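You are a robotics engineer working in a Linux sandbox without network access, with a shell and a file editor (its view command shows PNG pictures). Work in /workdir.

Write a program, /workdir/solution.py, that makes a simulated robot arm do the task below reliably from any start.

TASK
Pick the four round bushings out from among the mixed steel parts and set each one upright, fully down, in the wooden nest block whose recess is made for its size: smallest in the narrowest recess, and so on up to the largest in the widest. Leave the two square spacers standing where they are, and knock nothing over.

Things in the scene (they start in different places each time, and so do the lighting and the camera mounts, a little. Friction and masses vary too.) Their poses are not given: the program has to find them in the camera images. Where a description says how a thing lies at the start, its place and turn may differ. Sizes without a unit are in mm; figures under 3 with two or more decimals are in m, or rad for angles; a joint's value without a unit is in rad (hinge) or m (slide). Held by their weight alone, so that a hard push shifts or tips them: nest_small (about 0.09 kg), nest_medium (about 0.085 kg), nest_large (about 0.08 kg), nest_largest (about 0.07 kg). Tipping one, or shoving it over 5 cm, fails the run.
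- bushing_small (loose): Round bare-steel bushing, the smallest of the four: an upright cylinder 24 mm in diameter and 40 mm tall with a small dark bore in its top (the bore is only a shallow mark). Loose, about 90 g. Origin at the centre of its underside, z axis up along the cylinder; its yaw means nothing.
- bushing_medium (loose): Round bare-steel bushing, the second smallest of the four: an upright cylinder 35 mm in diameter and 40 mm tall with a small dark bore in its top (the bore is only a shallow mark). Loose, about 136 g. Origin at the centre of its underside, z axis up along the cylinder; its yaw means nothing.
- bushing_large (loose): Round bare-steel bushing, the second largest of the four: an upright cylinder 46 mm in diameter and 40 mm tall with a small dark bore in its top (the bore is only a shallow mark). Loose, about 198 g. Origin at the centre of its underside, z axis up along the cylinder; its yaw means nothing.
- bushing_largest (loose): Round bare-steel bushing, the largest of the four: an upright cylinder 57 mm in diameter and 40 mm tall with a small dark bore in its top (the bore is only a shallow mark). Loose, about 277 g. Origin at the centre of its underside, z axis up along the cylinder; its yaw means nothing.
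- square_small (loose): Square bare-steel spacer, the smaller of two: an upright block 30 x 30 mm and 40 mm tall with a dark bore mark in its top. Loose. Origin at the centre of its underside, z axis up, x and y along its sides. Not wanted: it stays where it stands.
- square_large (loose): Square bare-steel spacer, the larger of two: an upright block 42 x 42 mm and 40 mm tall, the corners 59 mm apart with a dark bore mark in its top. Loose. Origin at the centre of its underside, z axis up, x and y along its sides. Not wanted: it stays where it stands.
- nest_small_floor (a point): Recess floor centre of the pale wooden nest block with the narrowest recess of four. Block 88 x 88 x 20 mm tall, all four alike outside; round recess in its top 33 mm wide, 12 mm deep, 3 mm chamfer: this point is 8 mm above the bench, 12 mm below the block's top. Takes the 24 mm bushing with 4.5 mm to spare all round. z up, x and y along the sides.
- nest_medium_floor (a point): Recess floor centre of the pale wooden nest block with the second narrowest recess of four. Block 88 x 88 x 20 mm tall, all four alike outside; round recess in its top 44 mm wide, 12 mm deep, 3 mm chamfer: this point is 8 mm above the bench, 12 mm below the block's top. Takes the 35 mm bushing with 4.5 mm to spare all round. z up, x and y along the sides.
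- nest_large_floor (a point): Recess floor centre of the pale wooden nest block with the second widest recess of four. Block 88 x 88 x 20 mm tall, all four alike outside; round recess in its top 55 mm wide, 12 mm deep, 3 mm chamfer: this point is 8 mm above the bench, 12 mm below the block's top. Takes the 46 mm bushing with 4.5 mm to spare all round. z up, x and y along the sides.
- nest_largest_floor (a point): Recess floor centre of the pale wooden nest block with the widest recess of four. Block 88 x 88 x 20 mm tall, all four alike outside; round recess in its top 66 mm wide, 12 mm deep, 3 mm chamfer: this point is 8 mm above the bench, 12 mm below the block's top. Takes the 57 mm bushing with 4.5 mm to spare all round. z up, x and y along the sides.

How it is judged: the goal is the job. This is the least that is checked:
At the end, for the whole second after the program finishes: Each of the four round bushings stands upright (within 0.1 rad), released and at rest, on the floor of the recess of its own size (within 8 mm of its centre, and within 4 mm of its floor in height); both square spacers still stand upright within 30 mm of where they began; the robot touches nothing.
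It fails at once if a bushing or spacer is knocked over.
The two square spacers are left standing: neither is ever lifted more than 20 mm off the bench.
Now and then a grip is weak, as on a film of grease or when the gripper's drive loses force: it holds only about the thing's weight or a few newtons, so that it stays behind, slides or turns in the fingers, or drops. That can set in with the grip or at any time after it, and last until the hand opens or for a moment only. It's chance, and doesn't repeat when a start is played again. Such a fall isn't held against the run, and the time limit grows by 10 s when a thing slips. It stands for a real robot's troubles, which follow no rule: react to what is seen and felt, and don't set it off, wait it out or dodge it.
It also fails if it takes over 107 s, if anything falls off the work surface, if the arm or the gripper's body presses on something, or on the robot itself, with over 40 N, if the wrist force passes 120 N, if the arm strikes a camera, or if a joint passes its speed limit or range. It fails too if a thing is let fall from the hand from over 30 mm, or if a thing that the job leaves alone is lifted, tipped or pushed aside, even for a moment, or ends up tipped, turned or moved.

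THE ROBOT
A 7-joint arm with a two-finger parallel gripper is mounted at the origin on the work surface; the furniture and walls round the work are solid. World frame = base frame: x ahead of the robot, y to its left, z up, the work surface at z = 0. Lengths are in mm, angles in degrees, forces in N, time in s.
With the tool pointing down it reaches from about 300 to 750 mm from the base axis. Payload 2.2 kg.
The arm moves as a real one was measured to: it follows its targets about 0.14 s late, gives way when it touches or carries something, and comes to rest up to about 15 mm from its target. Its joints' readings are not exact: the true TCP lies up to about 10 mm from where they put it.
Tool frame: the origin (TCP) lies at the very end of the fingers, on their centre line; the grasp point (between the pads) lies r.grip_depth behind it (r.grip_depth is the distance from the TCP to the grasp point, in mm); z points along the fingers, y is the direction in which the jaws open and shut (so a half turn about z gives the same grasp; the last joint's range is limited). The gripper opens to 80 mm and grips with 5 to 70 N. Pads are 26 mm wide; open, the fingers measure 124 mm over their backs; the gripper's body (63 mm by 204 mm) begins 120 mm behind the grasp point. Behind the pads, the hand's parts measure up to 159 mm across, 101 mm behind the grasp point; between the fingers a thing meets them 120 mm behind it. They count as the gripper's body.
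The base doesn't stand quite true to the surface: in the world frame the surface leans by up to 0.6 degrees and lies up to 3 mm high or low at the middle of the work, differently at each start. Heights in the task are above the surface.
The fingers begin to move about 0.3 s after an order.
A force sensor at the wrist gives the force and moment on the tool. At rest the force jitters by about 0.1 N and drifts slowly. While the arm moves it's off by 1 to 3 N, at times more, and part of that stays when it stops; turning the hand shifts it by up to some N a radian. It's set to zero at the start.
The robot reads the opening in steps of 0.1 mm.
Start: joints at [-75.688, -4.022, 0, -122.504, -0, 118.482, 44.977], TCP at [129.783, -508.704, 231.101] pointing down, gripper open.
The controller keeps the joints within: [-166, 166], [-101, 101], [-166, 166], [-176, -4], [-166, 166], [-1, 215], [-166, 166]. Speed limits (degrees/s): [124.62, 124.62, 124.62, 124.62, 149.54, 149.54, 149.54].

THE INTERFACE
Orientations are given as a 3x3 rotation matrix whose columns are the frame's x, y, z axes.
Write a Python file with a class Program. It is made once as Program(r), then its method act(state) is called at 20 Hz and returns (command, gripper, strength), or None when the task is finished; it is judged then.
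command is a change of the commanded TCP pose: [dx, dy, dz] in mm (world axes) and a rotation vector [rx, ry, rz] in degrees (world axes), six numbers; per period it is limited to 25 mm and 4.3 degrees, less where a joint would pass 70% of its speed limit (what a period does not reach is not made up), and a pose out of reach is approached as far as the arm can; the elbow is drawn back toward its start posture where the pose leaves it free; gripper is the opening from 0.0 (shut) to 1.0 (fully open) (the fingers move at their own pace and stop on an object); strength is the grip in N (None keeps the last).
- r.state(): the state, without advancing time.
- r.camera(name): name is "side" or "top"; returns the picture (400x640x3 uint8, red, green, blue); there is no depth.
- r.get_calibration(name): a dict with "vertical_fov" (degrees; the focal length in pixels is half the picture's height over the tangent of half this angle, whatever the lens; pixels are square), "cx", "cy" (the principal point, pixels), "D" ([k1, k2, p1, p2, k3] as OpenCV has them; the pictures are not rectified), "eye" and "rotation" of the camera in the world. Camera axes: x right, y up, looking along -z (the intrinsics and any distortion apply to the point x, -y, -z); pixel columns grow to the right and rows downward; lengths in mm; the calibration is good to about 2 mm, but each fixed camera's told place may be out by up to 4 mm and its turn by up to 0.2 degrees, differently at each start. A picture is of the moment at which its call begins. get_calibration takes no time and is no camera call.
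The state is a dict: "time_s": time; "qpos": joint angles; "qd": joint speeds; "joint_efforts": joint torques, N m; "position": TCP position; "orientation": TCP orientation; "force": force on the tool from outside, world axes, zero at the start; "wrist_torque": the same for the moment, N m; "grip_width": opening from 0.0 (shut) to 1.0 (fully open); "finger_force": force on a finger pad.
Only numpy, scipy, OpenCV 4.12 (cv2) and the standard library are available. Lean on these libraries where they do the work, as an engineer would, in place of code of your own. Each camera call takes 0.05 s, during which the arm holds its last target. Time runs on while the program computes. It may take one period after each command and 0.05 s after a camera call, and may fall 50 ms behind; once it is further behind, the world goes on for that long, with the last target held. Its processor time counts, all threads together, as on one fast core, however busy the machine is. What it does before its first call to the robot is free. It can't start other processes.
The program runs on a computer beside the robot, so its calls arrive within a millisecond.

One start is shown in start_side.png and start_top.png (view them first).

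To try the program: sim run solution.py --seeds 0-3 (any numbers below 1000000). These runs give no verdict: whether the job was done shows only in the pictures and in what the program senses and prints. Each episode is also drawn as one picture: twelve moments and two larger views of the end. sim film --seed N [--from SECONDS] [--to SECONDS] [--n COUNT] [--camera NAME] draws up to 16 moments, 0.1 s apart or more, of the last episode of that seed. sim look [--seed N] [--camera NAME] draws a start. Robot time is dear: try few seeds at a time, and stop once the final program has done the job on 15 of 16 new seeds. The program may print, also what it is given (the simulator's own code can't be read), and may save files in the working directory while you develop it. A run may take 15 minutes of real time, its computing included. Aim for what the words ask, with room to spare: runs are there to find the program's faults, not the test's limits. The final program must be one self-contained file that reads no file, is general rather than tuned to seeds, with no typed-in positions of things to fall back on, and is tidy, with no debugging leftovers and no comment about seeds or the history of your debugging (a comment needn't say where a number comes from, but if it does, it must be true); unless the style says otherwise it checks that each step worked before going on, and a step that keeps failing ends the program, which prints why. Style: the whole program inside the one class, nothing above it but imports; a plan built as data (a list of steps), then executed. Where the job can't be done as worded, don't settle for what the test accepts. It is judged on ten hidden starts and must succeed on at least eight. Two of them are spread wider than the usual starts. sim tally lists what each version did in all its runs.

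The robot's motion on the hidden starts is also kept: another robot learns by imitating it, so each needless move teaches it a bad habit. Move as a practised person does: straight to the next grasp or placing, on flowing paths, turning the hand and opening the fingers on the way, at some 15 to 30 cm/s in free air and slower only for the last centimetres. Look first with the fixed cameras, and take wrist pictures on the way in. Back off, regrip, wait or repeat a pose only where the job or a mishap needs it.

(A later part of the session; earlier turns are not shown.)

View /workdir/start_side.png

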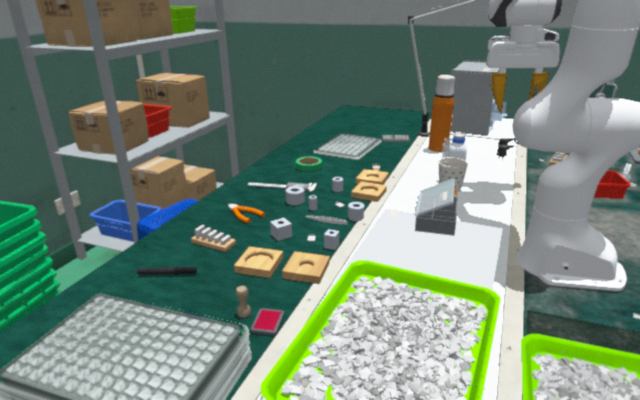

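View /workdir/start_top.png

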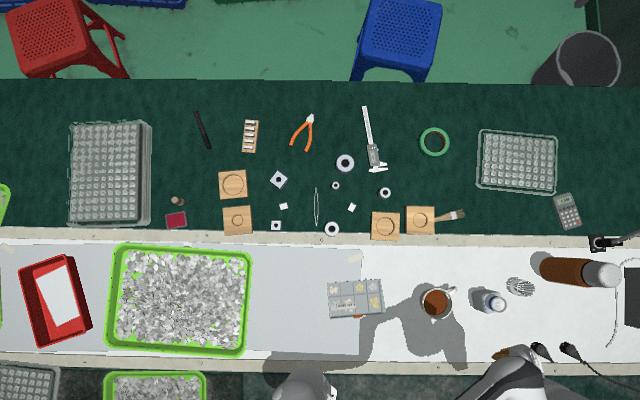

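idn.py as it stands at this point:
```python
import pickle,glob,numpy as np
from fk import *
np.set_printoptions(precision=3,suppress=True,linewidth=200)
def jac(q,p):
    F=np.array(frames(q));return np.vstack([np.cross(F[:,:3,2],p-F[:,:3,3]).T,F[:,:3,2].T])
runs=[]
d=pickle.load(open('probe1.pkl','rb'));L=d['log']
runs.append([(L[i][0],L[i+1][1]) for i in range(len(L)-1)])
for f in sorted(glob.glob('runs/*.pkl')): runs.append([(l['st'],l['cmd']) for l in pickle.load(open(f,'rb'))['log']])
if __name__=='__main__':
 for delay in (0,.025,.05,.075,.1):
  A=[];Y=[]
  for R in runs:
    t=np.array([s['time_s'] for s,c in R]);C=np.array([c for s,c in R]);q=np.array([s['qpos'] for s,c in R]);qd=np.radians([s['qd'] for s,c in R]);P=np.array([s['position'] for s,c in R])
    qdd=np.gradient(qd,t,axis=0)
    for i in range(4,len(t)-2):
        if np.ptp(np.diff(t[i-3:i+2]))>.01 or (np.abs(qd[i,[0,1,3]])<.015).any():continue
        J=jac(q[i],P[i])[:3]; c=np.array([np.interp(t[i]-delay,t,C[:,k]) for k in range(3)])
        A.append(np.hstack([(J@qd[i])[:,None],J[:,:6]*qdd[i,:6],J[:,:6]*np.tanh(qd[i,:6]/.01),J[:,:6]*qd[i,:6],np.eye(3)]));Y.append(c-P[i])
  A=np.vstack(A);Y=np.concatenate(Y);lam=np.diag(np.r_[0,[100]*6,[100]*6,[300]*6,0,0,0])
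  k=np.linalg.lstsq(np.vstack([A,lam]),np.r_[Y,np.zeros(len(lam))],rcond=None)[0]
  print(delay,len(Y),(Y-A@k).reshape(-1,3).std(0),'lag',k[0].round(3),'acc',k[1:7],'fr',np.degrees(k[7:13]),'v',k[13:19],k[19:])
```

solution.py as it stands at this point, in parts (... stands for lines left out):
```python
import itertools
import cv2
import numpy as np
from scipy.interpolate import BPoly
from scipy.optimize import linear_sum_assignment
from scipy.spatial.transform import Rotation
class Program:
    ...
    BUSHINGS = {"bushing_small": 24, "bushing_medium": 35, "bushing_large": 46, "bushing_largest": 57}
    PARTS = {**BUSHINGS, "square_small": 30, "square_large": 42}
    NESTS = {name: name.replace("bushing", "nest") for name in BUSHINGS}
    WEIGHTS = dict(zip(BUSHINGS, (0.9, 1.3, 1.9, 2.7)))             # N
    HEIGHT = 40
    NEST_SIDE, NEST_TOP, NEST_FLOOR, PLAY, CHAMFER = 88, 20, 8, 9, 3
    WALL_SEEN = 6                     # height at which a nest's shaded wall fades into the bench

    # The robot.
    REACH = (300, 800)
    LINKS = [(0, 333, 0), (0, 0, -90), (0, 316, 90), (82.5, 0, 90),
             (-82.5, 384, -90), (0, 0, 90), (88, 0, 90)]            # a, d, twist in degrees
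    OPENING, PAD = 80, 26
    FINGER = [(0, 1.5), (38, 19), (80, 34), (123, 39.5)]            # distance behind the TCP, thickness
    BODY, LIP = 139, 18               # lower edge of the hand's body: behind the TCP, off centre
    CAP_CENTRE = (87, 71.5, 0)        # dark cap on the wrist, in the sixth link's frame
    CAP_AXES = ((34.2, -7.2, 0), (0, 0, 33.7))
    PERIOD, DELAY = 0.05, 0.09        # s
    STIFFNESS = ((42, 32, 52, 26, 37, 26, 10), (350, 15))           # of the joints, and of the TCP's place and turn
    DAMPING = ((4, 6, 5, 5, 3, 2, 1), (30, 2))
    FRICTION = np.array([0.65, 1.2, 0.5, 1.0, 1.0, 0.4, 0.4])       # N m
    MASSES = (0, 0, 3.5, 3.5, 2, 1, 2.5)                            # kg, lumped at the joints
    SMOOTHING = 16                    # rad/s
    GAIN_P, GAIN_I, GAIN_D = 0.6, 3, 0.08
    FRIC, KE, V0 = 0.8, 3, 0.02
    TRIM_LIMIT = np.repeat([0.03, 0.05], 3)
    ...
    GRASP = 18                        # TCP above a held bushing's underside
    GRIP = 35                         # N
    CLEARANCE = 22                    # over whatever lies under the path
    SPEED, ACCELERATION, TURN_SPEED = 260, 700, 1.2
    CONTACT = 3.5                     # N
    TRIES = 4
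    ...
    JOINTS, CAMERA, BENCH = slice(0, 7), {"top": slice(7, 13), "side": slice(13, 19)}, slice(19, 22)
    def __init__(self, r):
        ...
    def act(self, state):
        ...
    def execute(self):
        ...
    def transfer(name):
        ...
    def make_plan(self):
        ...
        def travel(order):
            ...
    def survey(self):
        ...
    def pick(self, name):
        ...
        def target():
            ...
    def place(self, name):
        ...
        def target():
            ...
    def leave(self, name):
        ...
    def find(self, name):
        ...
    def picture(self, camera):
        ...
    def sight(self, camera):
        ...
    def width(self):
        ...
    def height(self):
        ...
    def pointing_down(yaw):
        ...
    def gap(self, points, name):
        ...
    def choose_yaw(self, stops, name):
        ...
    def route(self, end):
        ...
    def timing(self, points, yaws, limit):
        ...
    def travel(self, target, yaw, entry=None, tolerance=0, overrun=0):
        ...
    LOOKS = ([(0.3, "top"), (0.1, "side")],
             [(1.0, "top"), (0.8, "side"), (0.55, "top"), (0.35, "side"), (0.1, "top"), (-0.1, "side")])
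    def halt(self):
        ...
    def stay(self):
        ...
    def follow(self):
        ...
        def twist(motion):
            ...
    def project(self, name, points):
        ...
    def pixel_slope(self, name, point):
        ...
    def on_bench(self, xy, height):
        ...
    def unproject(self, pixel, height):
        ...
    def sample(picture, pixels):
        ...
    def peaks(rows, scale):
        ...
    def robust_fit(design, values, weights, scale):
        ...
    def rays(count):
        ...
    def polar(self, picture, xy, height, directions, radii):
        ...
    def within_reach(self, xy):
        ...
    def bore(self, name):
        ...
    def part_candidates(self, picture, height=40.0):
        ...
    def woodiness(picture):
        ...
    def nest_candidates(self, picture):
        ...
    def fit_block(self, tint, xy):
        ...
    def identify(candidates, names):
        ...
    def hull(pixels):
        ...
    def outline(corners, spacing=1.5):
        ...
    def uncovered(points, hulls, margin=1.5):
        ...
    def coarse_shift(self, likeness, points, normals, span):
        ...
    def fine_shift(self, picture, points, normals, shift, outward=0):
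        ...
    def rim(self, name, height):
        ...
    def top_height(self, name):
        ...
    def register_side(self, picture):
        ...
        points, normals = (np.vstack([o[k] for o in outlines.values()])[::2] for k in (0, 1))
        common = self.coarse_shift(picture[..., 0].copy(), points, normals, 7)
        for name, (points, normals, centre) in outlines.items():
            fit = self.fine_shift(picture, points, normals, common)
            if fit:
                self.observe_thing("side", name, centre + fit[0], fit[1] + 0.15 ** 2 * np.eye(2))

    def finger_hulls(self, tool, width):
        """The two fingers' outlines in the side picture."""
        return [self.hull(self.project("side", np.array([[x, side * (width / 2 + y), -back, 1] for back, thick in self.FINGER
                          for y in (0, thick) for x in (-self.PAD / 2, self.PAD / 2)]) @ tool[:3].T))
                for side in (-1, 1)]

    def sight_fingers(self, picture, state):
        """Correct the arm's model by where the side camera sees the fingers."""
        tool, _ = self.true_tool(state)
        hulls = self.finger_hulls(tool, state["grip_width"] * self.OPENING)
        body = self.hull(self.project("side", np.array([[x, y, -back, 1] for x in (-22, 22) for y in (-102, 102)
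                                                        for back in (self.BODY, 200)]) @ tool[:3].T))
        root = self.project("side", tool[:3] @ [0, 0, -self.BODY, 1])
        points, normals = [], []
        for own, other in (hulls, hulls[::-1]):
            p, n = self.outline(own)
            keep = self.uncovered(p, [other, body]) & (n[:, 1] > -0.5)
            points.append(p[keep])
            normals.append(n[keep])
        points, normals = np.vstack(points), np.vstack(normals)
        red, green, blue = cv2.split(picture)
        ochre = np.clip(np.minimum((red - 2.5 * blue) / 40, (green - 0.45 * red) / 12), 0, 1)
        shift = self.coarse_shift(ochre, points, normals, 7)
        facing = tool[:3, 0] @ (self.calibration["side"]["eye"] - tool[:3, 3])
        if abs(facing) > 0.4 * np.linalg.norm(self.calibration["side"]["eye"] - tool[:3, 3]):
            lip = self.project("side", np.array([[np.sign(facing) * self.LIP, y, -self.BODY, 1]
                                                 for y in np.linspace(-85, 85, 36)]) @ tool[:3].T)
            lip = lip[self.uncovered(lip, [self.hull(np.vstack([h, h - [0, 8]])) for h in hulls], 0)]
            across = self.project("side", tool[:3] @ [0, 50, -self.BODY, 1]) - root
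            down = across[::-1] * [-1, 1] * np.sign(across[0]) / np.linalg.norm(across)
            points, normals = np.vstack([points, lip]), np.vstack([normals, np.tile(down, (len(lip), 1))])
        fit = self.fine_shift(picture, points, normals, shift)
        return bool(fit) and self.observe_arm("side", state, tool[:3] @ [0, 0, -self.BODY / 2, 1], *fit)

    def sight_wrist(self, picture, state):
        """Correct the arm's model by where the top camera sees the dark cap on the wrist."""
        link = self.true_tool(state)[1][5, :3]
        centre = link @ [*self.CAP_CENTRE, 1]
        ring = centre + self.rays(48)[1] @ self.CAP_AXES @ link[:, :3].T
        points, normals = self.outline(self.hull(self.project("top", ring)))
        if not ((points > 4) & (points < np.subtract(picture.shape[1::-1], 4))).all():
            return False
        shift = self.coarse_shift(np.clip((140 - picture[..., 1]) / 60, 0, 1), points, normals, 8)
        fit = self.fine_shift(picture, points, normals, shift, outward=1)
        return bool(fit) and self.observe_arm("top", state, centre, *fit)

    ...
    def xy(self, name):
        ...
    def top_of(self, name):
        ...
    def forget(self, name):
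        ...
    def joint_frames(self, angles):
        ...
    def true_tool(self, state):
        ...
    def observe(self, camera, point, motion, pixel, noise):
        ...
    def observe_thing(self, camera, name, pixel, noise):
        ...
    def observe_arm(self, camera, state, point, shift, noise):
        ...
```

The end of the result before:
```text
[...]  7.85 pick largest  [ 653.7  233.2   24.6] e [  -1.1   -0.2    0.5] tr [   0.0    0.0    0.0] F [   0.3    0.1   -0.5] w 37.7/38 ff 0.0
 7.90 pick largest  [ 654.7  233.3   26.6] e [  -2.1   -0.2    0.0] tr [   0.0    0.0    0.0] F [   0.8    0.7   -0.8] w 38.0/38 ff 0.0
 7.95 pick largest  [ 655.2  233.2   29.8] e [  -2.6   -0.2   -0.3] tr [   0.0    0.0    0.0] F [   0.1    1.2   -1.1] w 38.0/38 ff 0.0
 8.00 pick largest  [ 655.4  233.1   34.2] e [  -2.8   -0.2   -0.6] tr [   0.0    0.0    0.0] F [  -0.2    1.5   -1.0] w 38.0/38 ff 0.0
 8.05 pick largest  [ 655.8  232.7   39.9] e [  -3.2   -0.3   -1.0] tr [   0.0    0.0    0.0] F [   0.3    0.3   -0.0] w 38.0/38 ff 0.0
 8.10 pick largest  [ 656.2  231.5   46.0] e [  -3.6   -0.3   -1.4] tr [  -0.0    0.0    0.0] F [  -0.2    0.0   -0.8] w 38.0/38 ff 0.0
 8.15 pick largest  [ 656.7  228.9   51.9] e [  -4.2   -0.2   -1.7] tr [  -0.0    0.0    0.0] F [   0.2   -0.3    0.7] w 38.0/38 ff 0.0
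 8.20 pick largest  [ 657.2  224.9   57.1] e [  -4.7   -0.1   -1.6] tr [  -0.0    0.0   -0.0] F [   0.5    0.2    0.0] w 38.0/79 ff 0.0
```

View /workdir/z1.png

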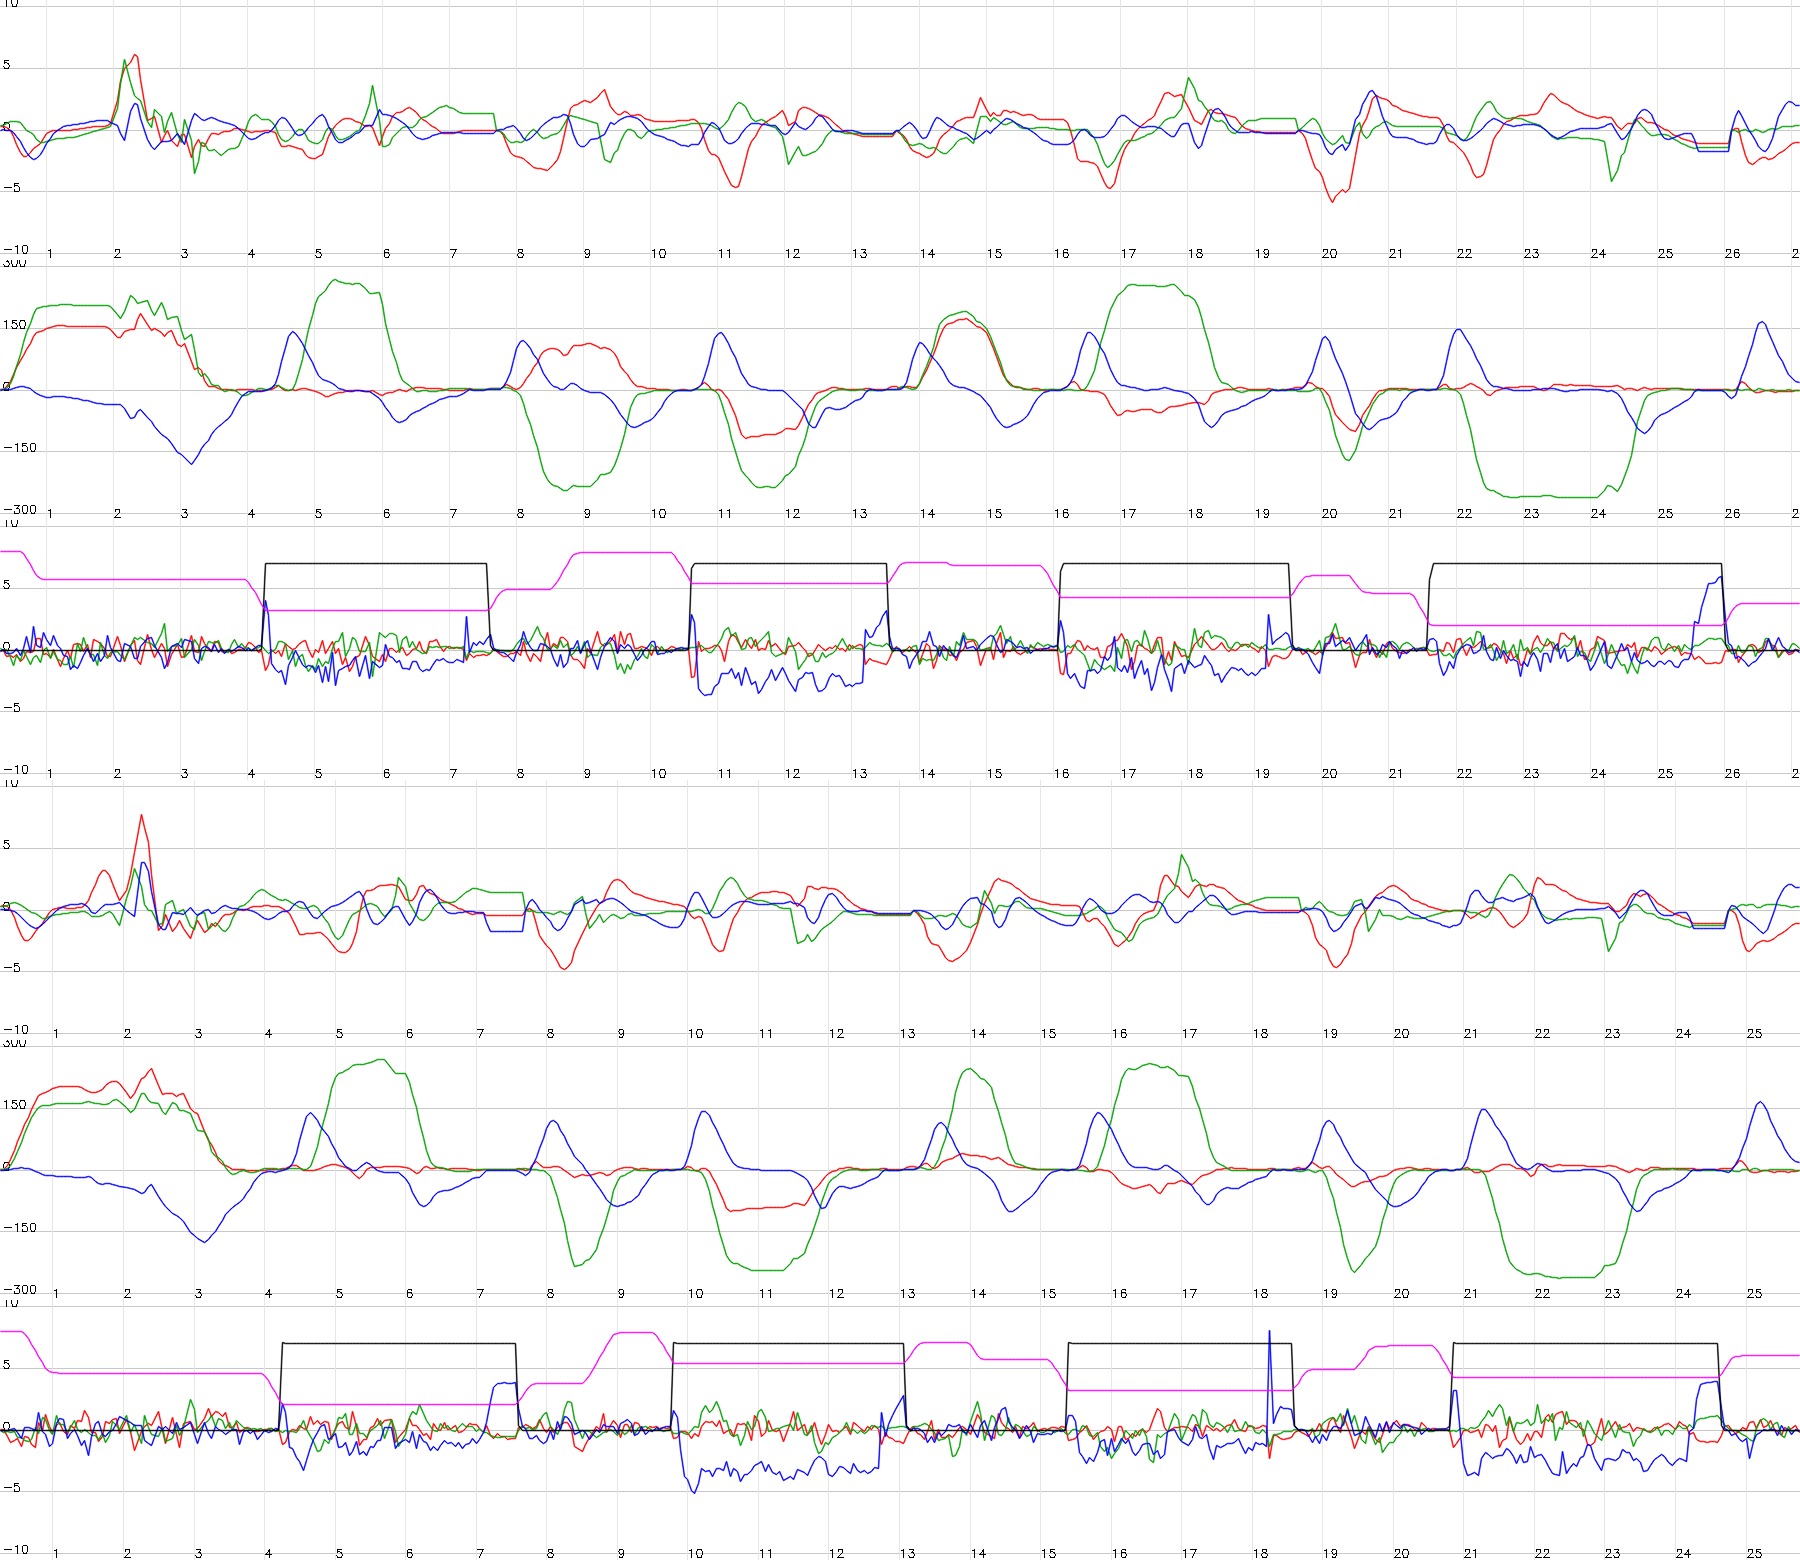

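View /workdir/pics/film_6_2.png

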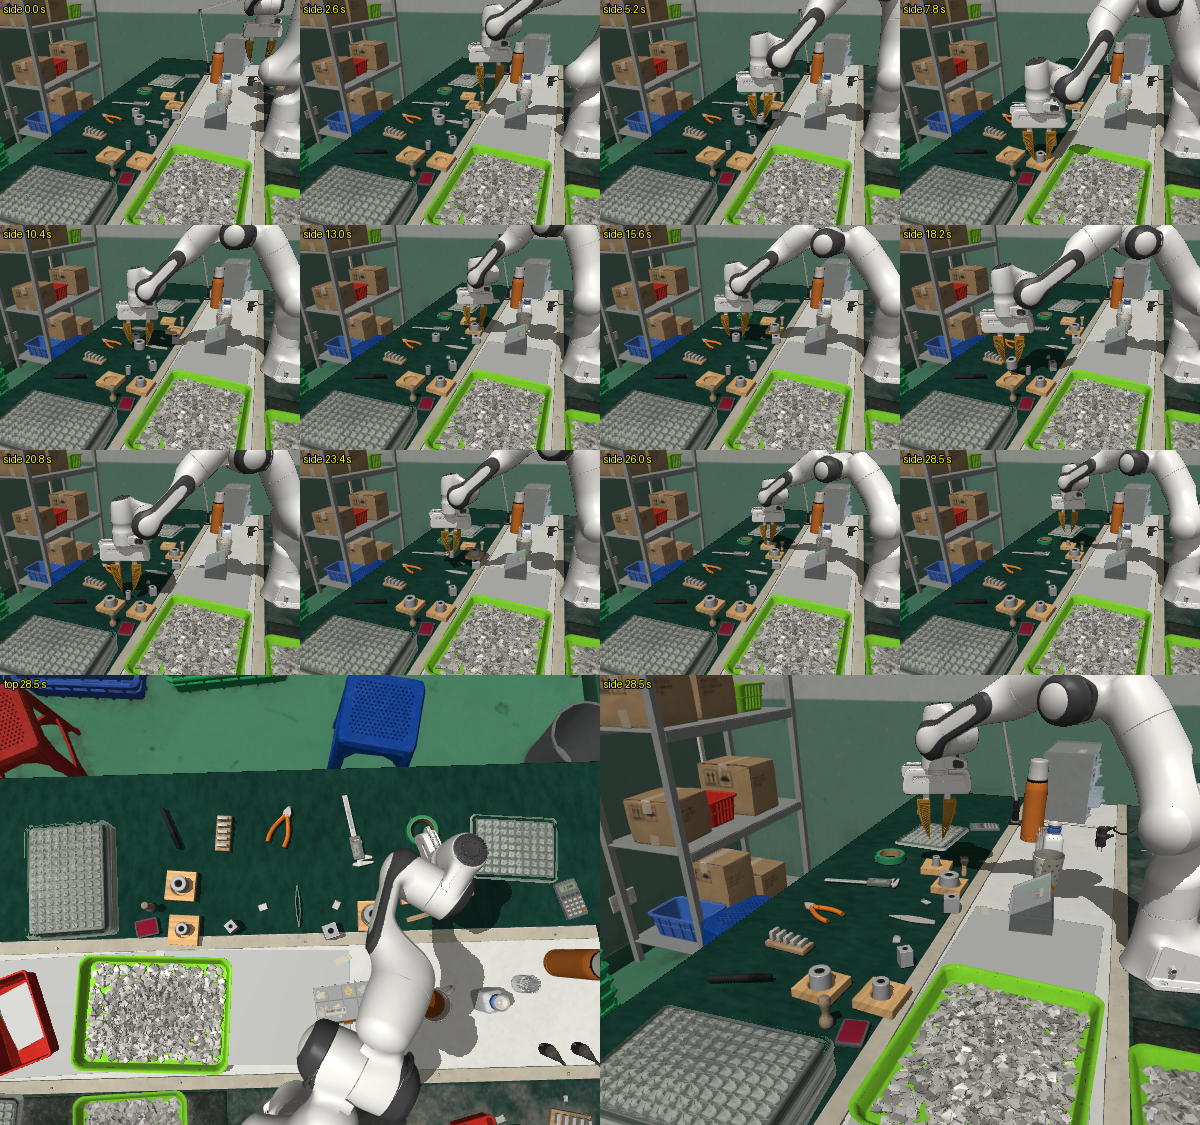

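```bash
cd /workdir; cat > ev.py <<'E'
import pickle,sys,glob,numpy as np,cv2,solution
np.set_printoptions(precision=1,suppress=True,linewidth=200)
def mk(d,**kw):
    class R:
        i=0
        def get_calibration(s,n):return d['cal'][n]
        def state(s):return d['pics'][0][1]
        def camera(s,n):s.i+=1;return d['pics'][s.i-1][2]
    P=type('P',(solution.Program,),kw);p=P(R());p.survey();return p
def offsets(d):
    p=mk(d);p.x=d['log'][-1]['x'].copy();out={}
    done={e[1][6:]:e[0] for e in d['ev'] if e[1].startswith('place') and not e[2]}
    for c,st,im in d['pics']:
        if c!='top':continue
        C=p.part_candidates(im.astype(np.float32),48.)
        for k,n in enumerate(p.BUSHINGS):
            if st['time_s']>done.get(n[8:],1e9):
                for a in C:
                    e=a['xy']-p.xy(p.NESTS[n])
                    if np.linalg.norm(e)<15 and a['misfits'][k]<6:out.setdefault(n[8:],[]).append(e)
    return {n:np.median(v,0) for n,v in out.items()}
if __name__=='__main__':
  for f in sorted(glob.glob('runs/*.pkl'))[int(sys.argv[1]):]:
    d=pickle.load(open(f,'rb'));print(f,offsets(d),np.degrees(d['log'][-1]['x'][:7])*10,d['log'][-1]['x'][19:22]*[1,1e3,1e3])
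    if len(sys.argv)>2:
        p=mk(d);o={'top':[],'side':[]}
        for c,st,im in d['pics'][2:]:
            p.last=p.dbg=None;ok=(p.sight_wrist if c=='top' else p.sight_fingers)(im.astype(np.float32),st)
            o[c].append('%s%s a%.1f'%('' if ok else '!!',p.last and p.last[1],p.dbg[-1] if p.dbg else 0))
        for c in o:print(c,' '.join(o[c]))
E
python3 ev.py 0 v
```

```text
runs/1799217270397.pkl {'large': array([-2.,  0.])} [-1.6  2.2 -2.5 -2.2 -1.6 -2.3  0. ] [-1.  -6.3  1. ]
top [-0.   1.6] a0.9 [ 0.2 -0.3] a0.9 [-0.1 -0.1] a0.9 [-0.3  0. ] a1.0 [-0.1  0.2] a1.0 [-0.  -0.1] a1.0 [-0.1 -0. ] a0.9 [-0. -0.] a1.0 [-0.1 -0.1] a0.9 [-0. -0.] a1.0 [-0.  -0.1] a0.9 [-0.1 -0. ] a1.0
side [1.2 1.8] a0.7 [ 0.3 -1. ] a0.6 [-0.   0.1] a0.7 !![0.1 1.5] a0.7 [0.1 0.1] a0.6 [-0.1  0.8] a0.6 [-0.1 -0. ] a0.6 !![0.  1.6] a0.7 [ 0.1 -0.4] a0.5
runs/1799217670017.pkl {'medium': array([ 2.4, -2.2]), 'largest': array([1.5, 2.1]), 'large': array([ 2. , -1.8])} [-1.6  6.3 -3.4 -0.5 -1.7 -0.7 -0. ] [-0.1  2.6 10. ]
top [ 2.5 -1. ] a0.9 [ 0.2 -0.2] a0.9 [-0.2 -0.2] a1.0 [ 0.5 -0.5] a0.9 [-0.5 -0.5] a0.9 [-0.  -0.8] a0.9 [ 0.7 -0.2] a1.0 [ 0.3 -0.7] a0.9 [-0.5 -0.4] a0.9 [-0.3 -0.4] a1.0 [ 0.5 -0.7] a0.9
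side [0.9 0.4] a0.6 !!None a0.5 [-0.  1.] a0.5 [-0.5  1.6] a0.5 [-0.4  1.2] a0.6 !![-0.2 -1.4] a0.6 [0.1 0.4] a0.6 [ 0.  -1.2] a0.6 [-0.5 -0. ] a0.6 !![-0.3 -1.4] a0.6 !![-0.  -1.5] a0.6
runs/1799217670018.pkl {'small': array([1.5, 0.1]), 'largest': array([ 0.9, -0. ]), 'medium': array([ 1.6, -0.4])} [-2.6  2.5 -3.2 -3.5 -3.2 -0.8  0. ] [-0.7 -6.   0.4]
top [1.3 1.6] a0.9 [-0.   0.1] a0.9 [0.2 0.2] a1.0 [ 0.5 -0.2] a0.9 [ 0.1 -0. ] a0.9 [-0.2 -0. ] a1.0 [-0.1 -0.1] a0.9 [-0.1 -0.3] a0.9 [ 0.  -0.1] a0.9 [0.  0.1] a0.9 [0.1 0. ] a0.9
side [1.7 1.7] a0.6 [-0.1  0.5] a0.6 [-0.1  0. ] a0.6 [-0.1 -0.5] a0.6 [-0.1 -0.1] a0.6 !![-0.2  1.7] a0.7 !![-0.2  1.8] a0.7 [-0.1 -0.2] a0.5 !![-0.2  2.4] a0.7 !!None a0.3 !![-0.1  1.8] a0.7
```

```bash
cd /workdir; cat > ev2.py <<'E'
from ev import *
T=[]
for f in [sorted(glob.glob('runs/*.pkl'))[int(a)] for a in sys.argv[1:]]:
    d=pickle.load(open(f,'rb'));p=mk(d);p.x=d['log'][-1]['x'].copy();p.observe_arm=lambda *a:True
    for c,st,im in [a for a in d['pics'][2:] if a[0]=='side'][3:9]:
        p.sight_fingers(im.astype(np.float32),st)
        pts,n,e,w,_=p.dbg;c0=np.round(pts.mean(0));v=cv2.resize(cv2.getRectSubPix(im,(61,71),tuple(c0)),None,fx=8,fy=8,interpolation=cv2.INTER_CUBIC)[...,::-1].copy()
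        for a,b,k,ww in zip(pts,n,e,w):
            cv2.circle(v,tuple(np.round((a-c0+[30.5,35.5])*8-.5).astype(int)),1,(0,0,255),-1)
            if ww: cv2.circle(v,tuple(np.round((a+b*k-c0+[30.5,35.5])*8-.5).astype(int)),1,(255,255,0),-1)
        T.append(v)
cv2.imwrite('z1.png',np.vstack([np.hstack(T[i:i+4]) for i in(0,4,8)]))
E
python3 ev2.py 1 2
```

View /workdir/z1.png

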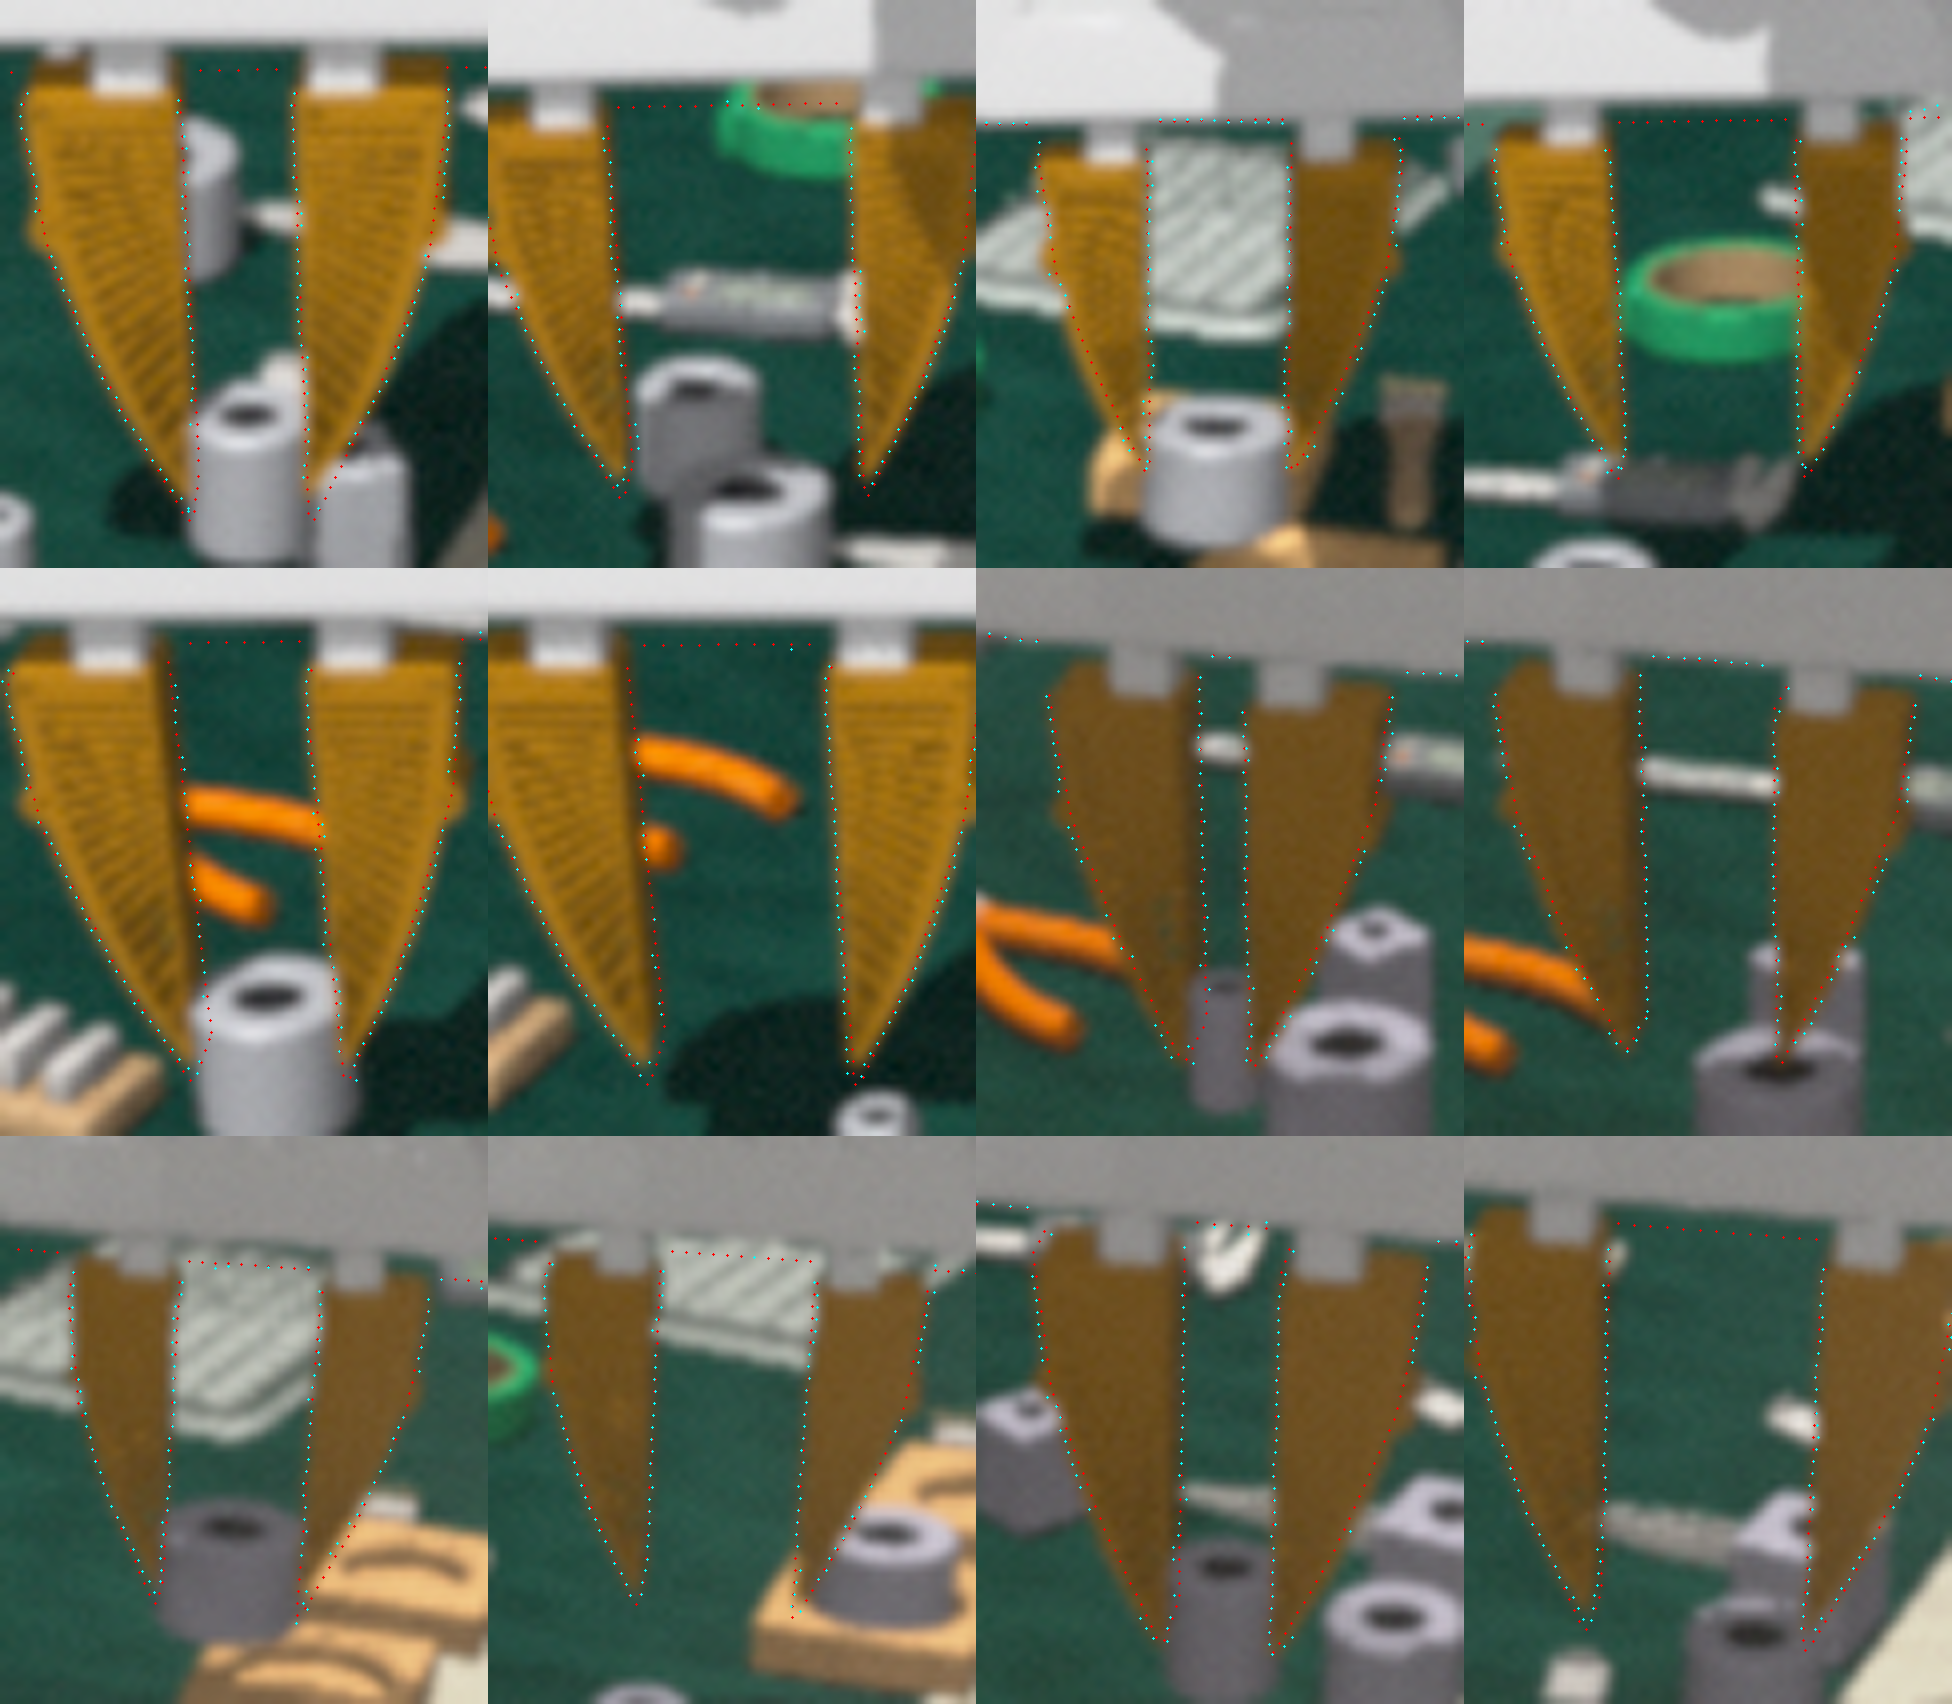

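```bash
cd /workdir; python3 - <<'E'
s=open('solution.py').read()
a=s.index('    def sight_fingers');b=s.index('    def sight_wrist')
s=s[:a]+'''    def hand_outline(self, tool, width):
        """Points and outward normals on the fingers' outlines and on the level edges above them."""
        def seen(x, y, back):
            return self.project("side", np.stack(np.broadcast_arrays(x, y, -np.asarray(back), 1), -1) @ tool[:3].T)

        backs, thicknesses = np.transpose(self.FINGER)
        fingers = [self.hull(seen(np.array([-0.5, 0.5])[:, None, None] * self.PAD,
                                  side * (width / 2 + np.outer([0, 1], thicknesses)), backs)) for side in (-1, 1)]
        body = self.hull(seen(*np.meshgrid([-22, 22], [-102, 102], [self.LIP[1], 200])))
        edges = []
        for own, other in (fingers, fingers[::-1]):
            points, normals = self.outline(own)
            keep = self.uncovered(points, [other, body]) & (normals[:, 1] > -0.5)
            edges.append((points[keep], normals[keep]))
        view = self.calibration["side"]["eye"] - tool[:3, 3]
        facing = tool[:3, 0] @ view / np.linalg.norm(view)
        if abs(facing) > 0.4:
            lip = seen(np.sign(facing) * self.LIP[0], np.linspace(-85, 85, 50), self.LIP[1])
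            stems = seen(np.sign(facing) * self.STEM[0], np.outer([-1, 1], width / 2 + np.linspace(7, 16, 7)).ravel(),
                         self.STEM[1])
            across = (lip[-1] - lip[0]) / np.linalg.norm(lip[-1] - lip[0])
            points = np.vstack([lip[self.uncovered(lip, [self.hull(np.vstack([f, f - [0, 8]])) for f in fingers], 0)], stems])
            edges.append((points, np.tile(across[::-1] * [-1, 1] * np.sign(across[0]), (len(points), 1))))
        return (np.vstack(column) for column in zip(*edges))

    def sight_fingers(self, picture, state):
        """Correct the arm's model by where the side camera sees the fingers."""
        tool = self.true_tool(state)[0]
        points, normals = self.hand_outline(tool, state["grip_width"] * self.OPENING)
        red, green, blue = cv2.split(picture)
        ochre = np.clip(np.minimum((red - 2 * blue) / 30, (green - 0.45 * red) / 12), 0, 1)
        shift = self.coarse_shift(ochre, points, normals, 7)
        level = normals[:, 1] > 0.9
        if level.sum() > 12:
            # The fingers' slim wedges tell the height poorly, the level edges tell it well.
            drops = np.arange(-3, 3.1, 0.5)
            grid = points[level] + shift + drops[:, None, None] * [0, 1]
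            change = np.linalg.norm(self.sample(picture, grid + [0, 0.5]) - self.sample(picture, grid - [0, 0.5]), axis=2)
            shift[1] += drops[np.minimum(change, 40).sum(1).argmax()]
        fit = self.fine_shift(picture, points, normals, shift)
        return bool(fit) and self.observe_arm("side", state, tool[:3] @ [0, 0, -self.LIP[1] / 2, 1], *fit)

'''+s[b:]
a=s.index('    def finger_hulls');b=s.index('    def hand_outline');s=s[:a]+s[b:]
s=s.replace("[(0, 1.5), (38, 19), (80, 34), (123, 39.5)]            #","[(0, 3), (20, 13), (40, 22), (60, 30), (80, 36), (123, 39.5)]  #")
s=s.replace("    BODY, LIP = 139, 18               # lower edge of the hand's body: behind the TCP, off centre\n","    LIP, STEM = (18, 139), (10, 122)  # lower edges of the hand's body and the fingers' stems: off centre, behind the TCP\n")
open('solution.py','w').write(s)
E
cat > fitf.py <<'E'
from ev import *
np.set_printoptions(precision=2)
D=[pickle.load(open(f,'rb')) for f in sorted(glob.glob('runs/*.pkl'))[int(sys.argv[1]):]]
d=pickle.load(open('probe1.pkl','rb'));d['cal']={c:d[c+'_cal'] for c in('top','side')};d['log']=D[0]['log'] if sys.argv[1]=='0' else None;D.append(d)
Ps=[mk(d) for d in D]
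P0=solution.Program;H=[h for h,_ in P0.FINGER];k=np.r_[[t for _,t in P0.FINGER],P0.LIP[0],P0.STEM,P0.PAD].astype(float)
def setk(p,k):p.FINGER=list(zip(H,k[:6]));p.LIP=(k[6],139);p.STEM=(k[7],k[8]);p.PAD=k[9]
for it in range(4):
    A=[];Y=[];AG=[]
    for d,p in zip(D,Ps):
        p.observe_arm=lambda *a:True
        if d['log']:p.x=d['log'][-1]['x'].copy()
        for c,st,im in d['pics'][2:]:
            if c!='side':continue
            setk(p,k);p.dbg=None;p.sight_fingers(im.astype(np.float32),st)
            if not p.dbg:continue
            pts,n,e,w,ag=p.dbg;AG.append(ag);tool=p.true_tool(st)[0];p0,_=p.hand_outline(tool,st['grip_width']*80);J=[]
            for j in range(len(k)):
                setk(p,k+np.eye(len(k))[j]*.5);p1,n1=p.hand_outline(tool,st['grip_width']*80)
                i=(np.linalg.norm(p0[:,None]-p1,axis=2)+2*(1-n@n1.T)).argmin(1);J.append(np.clip(((p1[i]-p0)*n1[i]).sum(1)/.5,-.6,.6))
            ww=w/(1+(e/.5)**2);B=n*ww[:,None];Pn=np.eye(len(e))-B@np.linalg.pinv(B)
            A.append(Pn@(np.array(J).T*ww[:,None]));Y.append(Pn@(e*ww))
    k=k+np.linalg.lstsq(np.vstack(A+[.3*np.eye(len(k))]),np.r_[np.concatenate(Y),np.zeros(len(k))],rcond=None)[0];print(k,np.mean(AG),np.min(AG))
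E
python3 fitf.py 0
```

```text
[  2.76  13.26  22.42  29.63  36.08  39.52  16.24   9.45 121.39  26.24] 0.7408419380967691 0.5287356321839081
[  2.63  13.42  22.59  29.44  36.09  39.52  15.27   9.13 121.23  26.34] 0.7781377954886303 0.55
[  2.56  13.52  22.66  29.3   36.12  39.53  14.73   8.84 121.16  26.39] 0.7878679773176802 0.5502958579881657
[  2.51  13.56  22.69  29.18  36.13  39.54  14.35   8.53 121.12  26.4 ] 0.7899981006115067 0.525
```

```bash
cd /workdir; sed -i 's/\[(0, 3), (20, 13), (40, 22), (60, 30), (80, 36), (123, 39.5)\]/[(0, 2.5), (20, 13.5), (40, 22.7), (60, 29.3), (80, 36), (123, 39.5)]/; s/(18, 139), (10, 122)/(14.5, 139), (8.5, 121)/' solution.py; python3 ev.py 0 v
cat > fitc.py <<'E'
from ev import *
np.set_printoptions(precision=2)
D=[pickle.load(open(f,'rb')) for f in sorted(glob.glob('runs/*.pkl'))[int(sys.argv[1]):]]
def run(**kw):
    tot=[]
    for d in D:
        p=mk(d,**kw);c2=0
        for c,st,im in d['pics'][2:]:
            p.last=None;(p.sight_wrist if c=='top' else p.sight_fingers)(im.astype(np.float32),st);c2+=min(p.last[2],12) if p.last else 2
        tot.append(c2)
    return np.array(tot)
c=np.array(solution.Program.CAP_CENTRE,float);b=run();print(b,b.sum())
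for j in range(3):
    a,e=(run(CAP_CENTRE=c+np.eye(3)[j]*k).sum() for k in(-2,2));print(j,a,e,c[j]+2*.5*(a-e)/(a+e-2*b.sum()),'+-',2/np.sqrt(max(a+e-2*b.sum(),1e-3)/2))
E
python3 fitc.py 0
```

```text
runs/1799217270397.pkl {'large': array([-2.,  0.])} [-1.6  2.2 -2.5 -2.2 -1.6 -2.3  0. ] [-1.  -6.3  1. ]
top [-0.   1.6] a0.9 [ 0.2 -0.2] a0.9 [-0.  -0.1] a0.9 [-0.1 -0. ] a1.0 [-0.   0.1] a1.0 [-0.  -0.2] a1.0 [-0.  -0.1] a1.0 [-0. -0.] a1.0 [-0.  -0.1] a0.9 [-0.1 -0. ] a1.0 [-0.  -0.1] a0.9 [-0.   0.1] a1.0
side [1.2 1.1] a0.7 [ 0.2 -0.1] a0.8 [0.  0.5] a0.8 [ 0.2 -0.2] a0.7 [0.1 0.3] a0.8 [-0.1 -0.2] a0.9 [-0.  -0.2] a0.9 [ 0.  -0.2] a0.8 [0.1 0.2] a0.9
runs/1799217670017.pkl {'medium': array([ 2.4, -2.2]), 'largest': array([1.5, 2.1]), 'large': array([ 2. , -1.8])} [-1.6  6.3 -3.4 -0.5 -1.7 -0.7 -0. ] [-0.1  2.6 10. ]
top [ 2.5 -1. ] a0.9 [ 0.3 -0.2] a0.9 [-0.1 -0.3] a0.9 [ 0.4 -0.5] a0.8 [-0.9  0. ] a0.9 [-0.6 -0.3] a0.9 [0.5 0.3] a1.0 [ 0.6 -0.5] a0.9 [-0.3 -0.3] a0.9 [-0.6 -0.2] a1.0 [ 0.4 -0.3] a0.9
side [0.8 0.2] a0.6 [0.5 0.2] a0.8 [-0.4  0.2] a0.7 [-0.5  0. ] a0.7 [-0.4  0.1] a0.6 [-0.3  0.3] a0.8 [-0.1 -0.1] a0.7 [-0. -0.] a0.7 [-0.6 -0. ] a0.8 [-0.5  0.5] a0.7 [0.1 0. ] a0.8
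runs/1799217670018.pkl {'small': array([1.5, 0.1]), 'largest': array([ 0.9, -0. ]), 'medium': array([ 1.6, -0.4])} [-2.6  2.5 -3.2 -3.5 -3.2 -0.8  0. ] [-0.7 -6.   0.4]
top [1.3 1.6] a0.9 [-0.  0.] a0.9 [0.2 0.2] a1.0 [ 0.4 -0.2] a0.9 [ 0.1 -0. ] a1.0 [-0.1 -0.1] a1.0 [-0.  -0.1] a0.9 [-0.1 -0.2] a0.9 [ 0.1 -0. ] a0.9 [0.  0.1] a0.9 [0.1 0. ] a0.9
side [1.7 2. ] a0.8 [0.  0.3] a0.8 [-0.1  0.2] a0.9 [-0.3 -0.4] a0.8 [-0.1 -0. ] a0.8 [-0.1 -0.1] a0.9 [-0.1  0.1] a0.8 [-0.1 -0.1] a0.8 [-0.1 -0. ] a0.8 [-0.   0.1] a0.9 [0.1 0. ] a0.9
[11.39 61.69 10.24] 83.32076465812573
0 91.98614080524123 92.31896072702332 86.981157836155 +- 0.6729855267511151
1 83.90450150931142 86.44688965587703 70.8146946570816 +- 1.4684735378126537
2 90.39769766363392 89.6973034117017 0.052060484050096355 +- 0.7711303703231951
```

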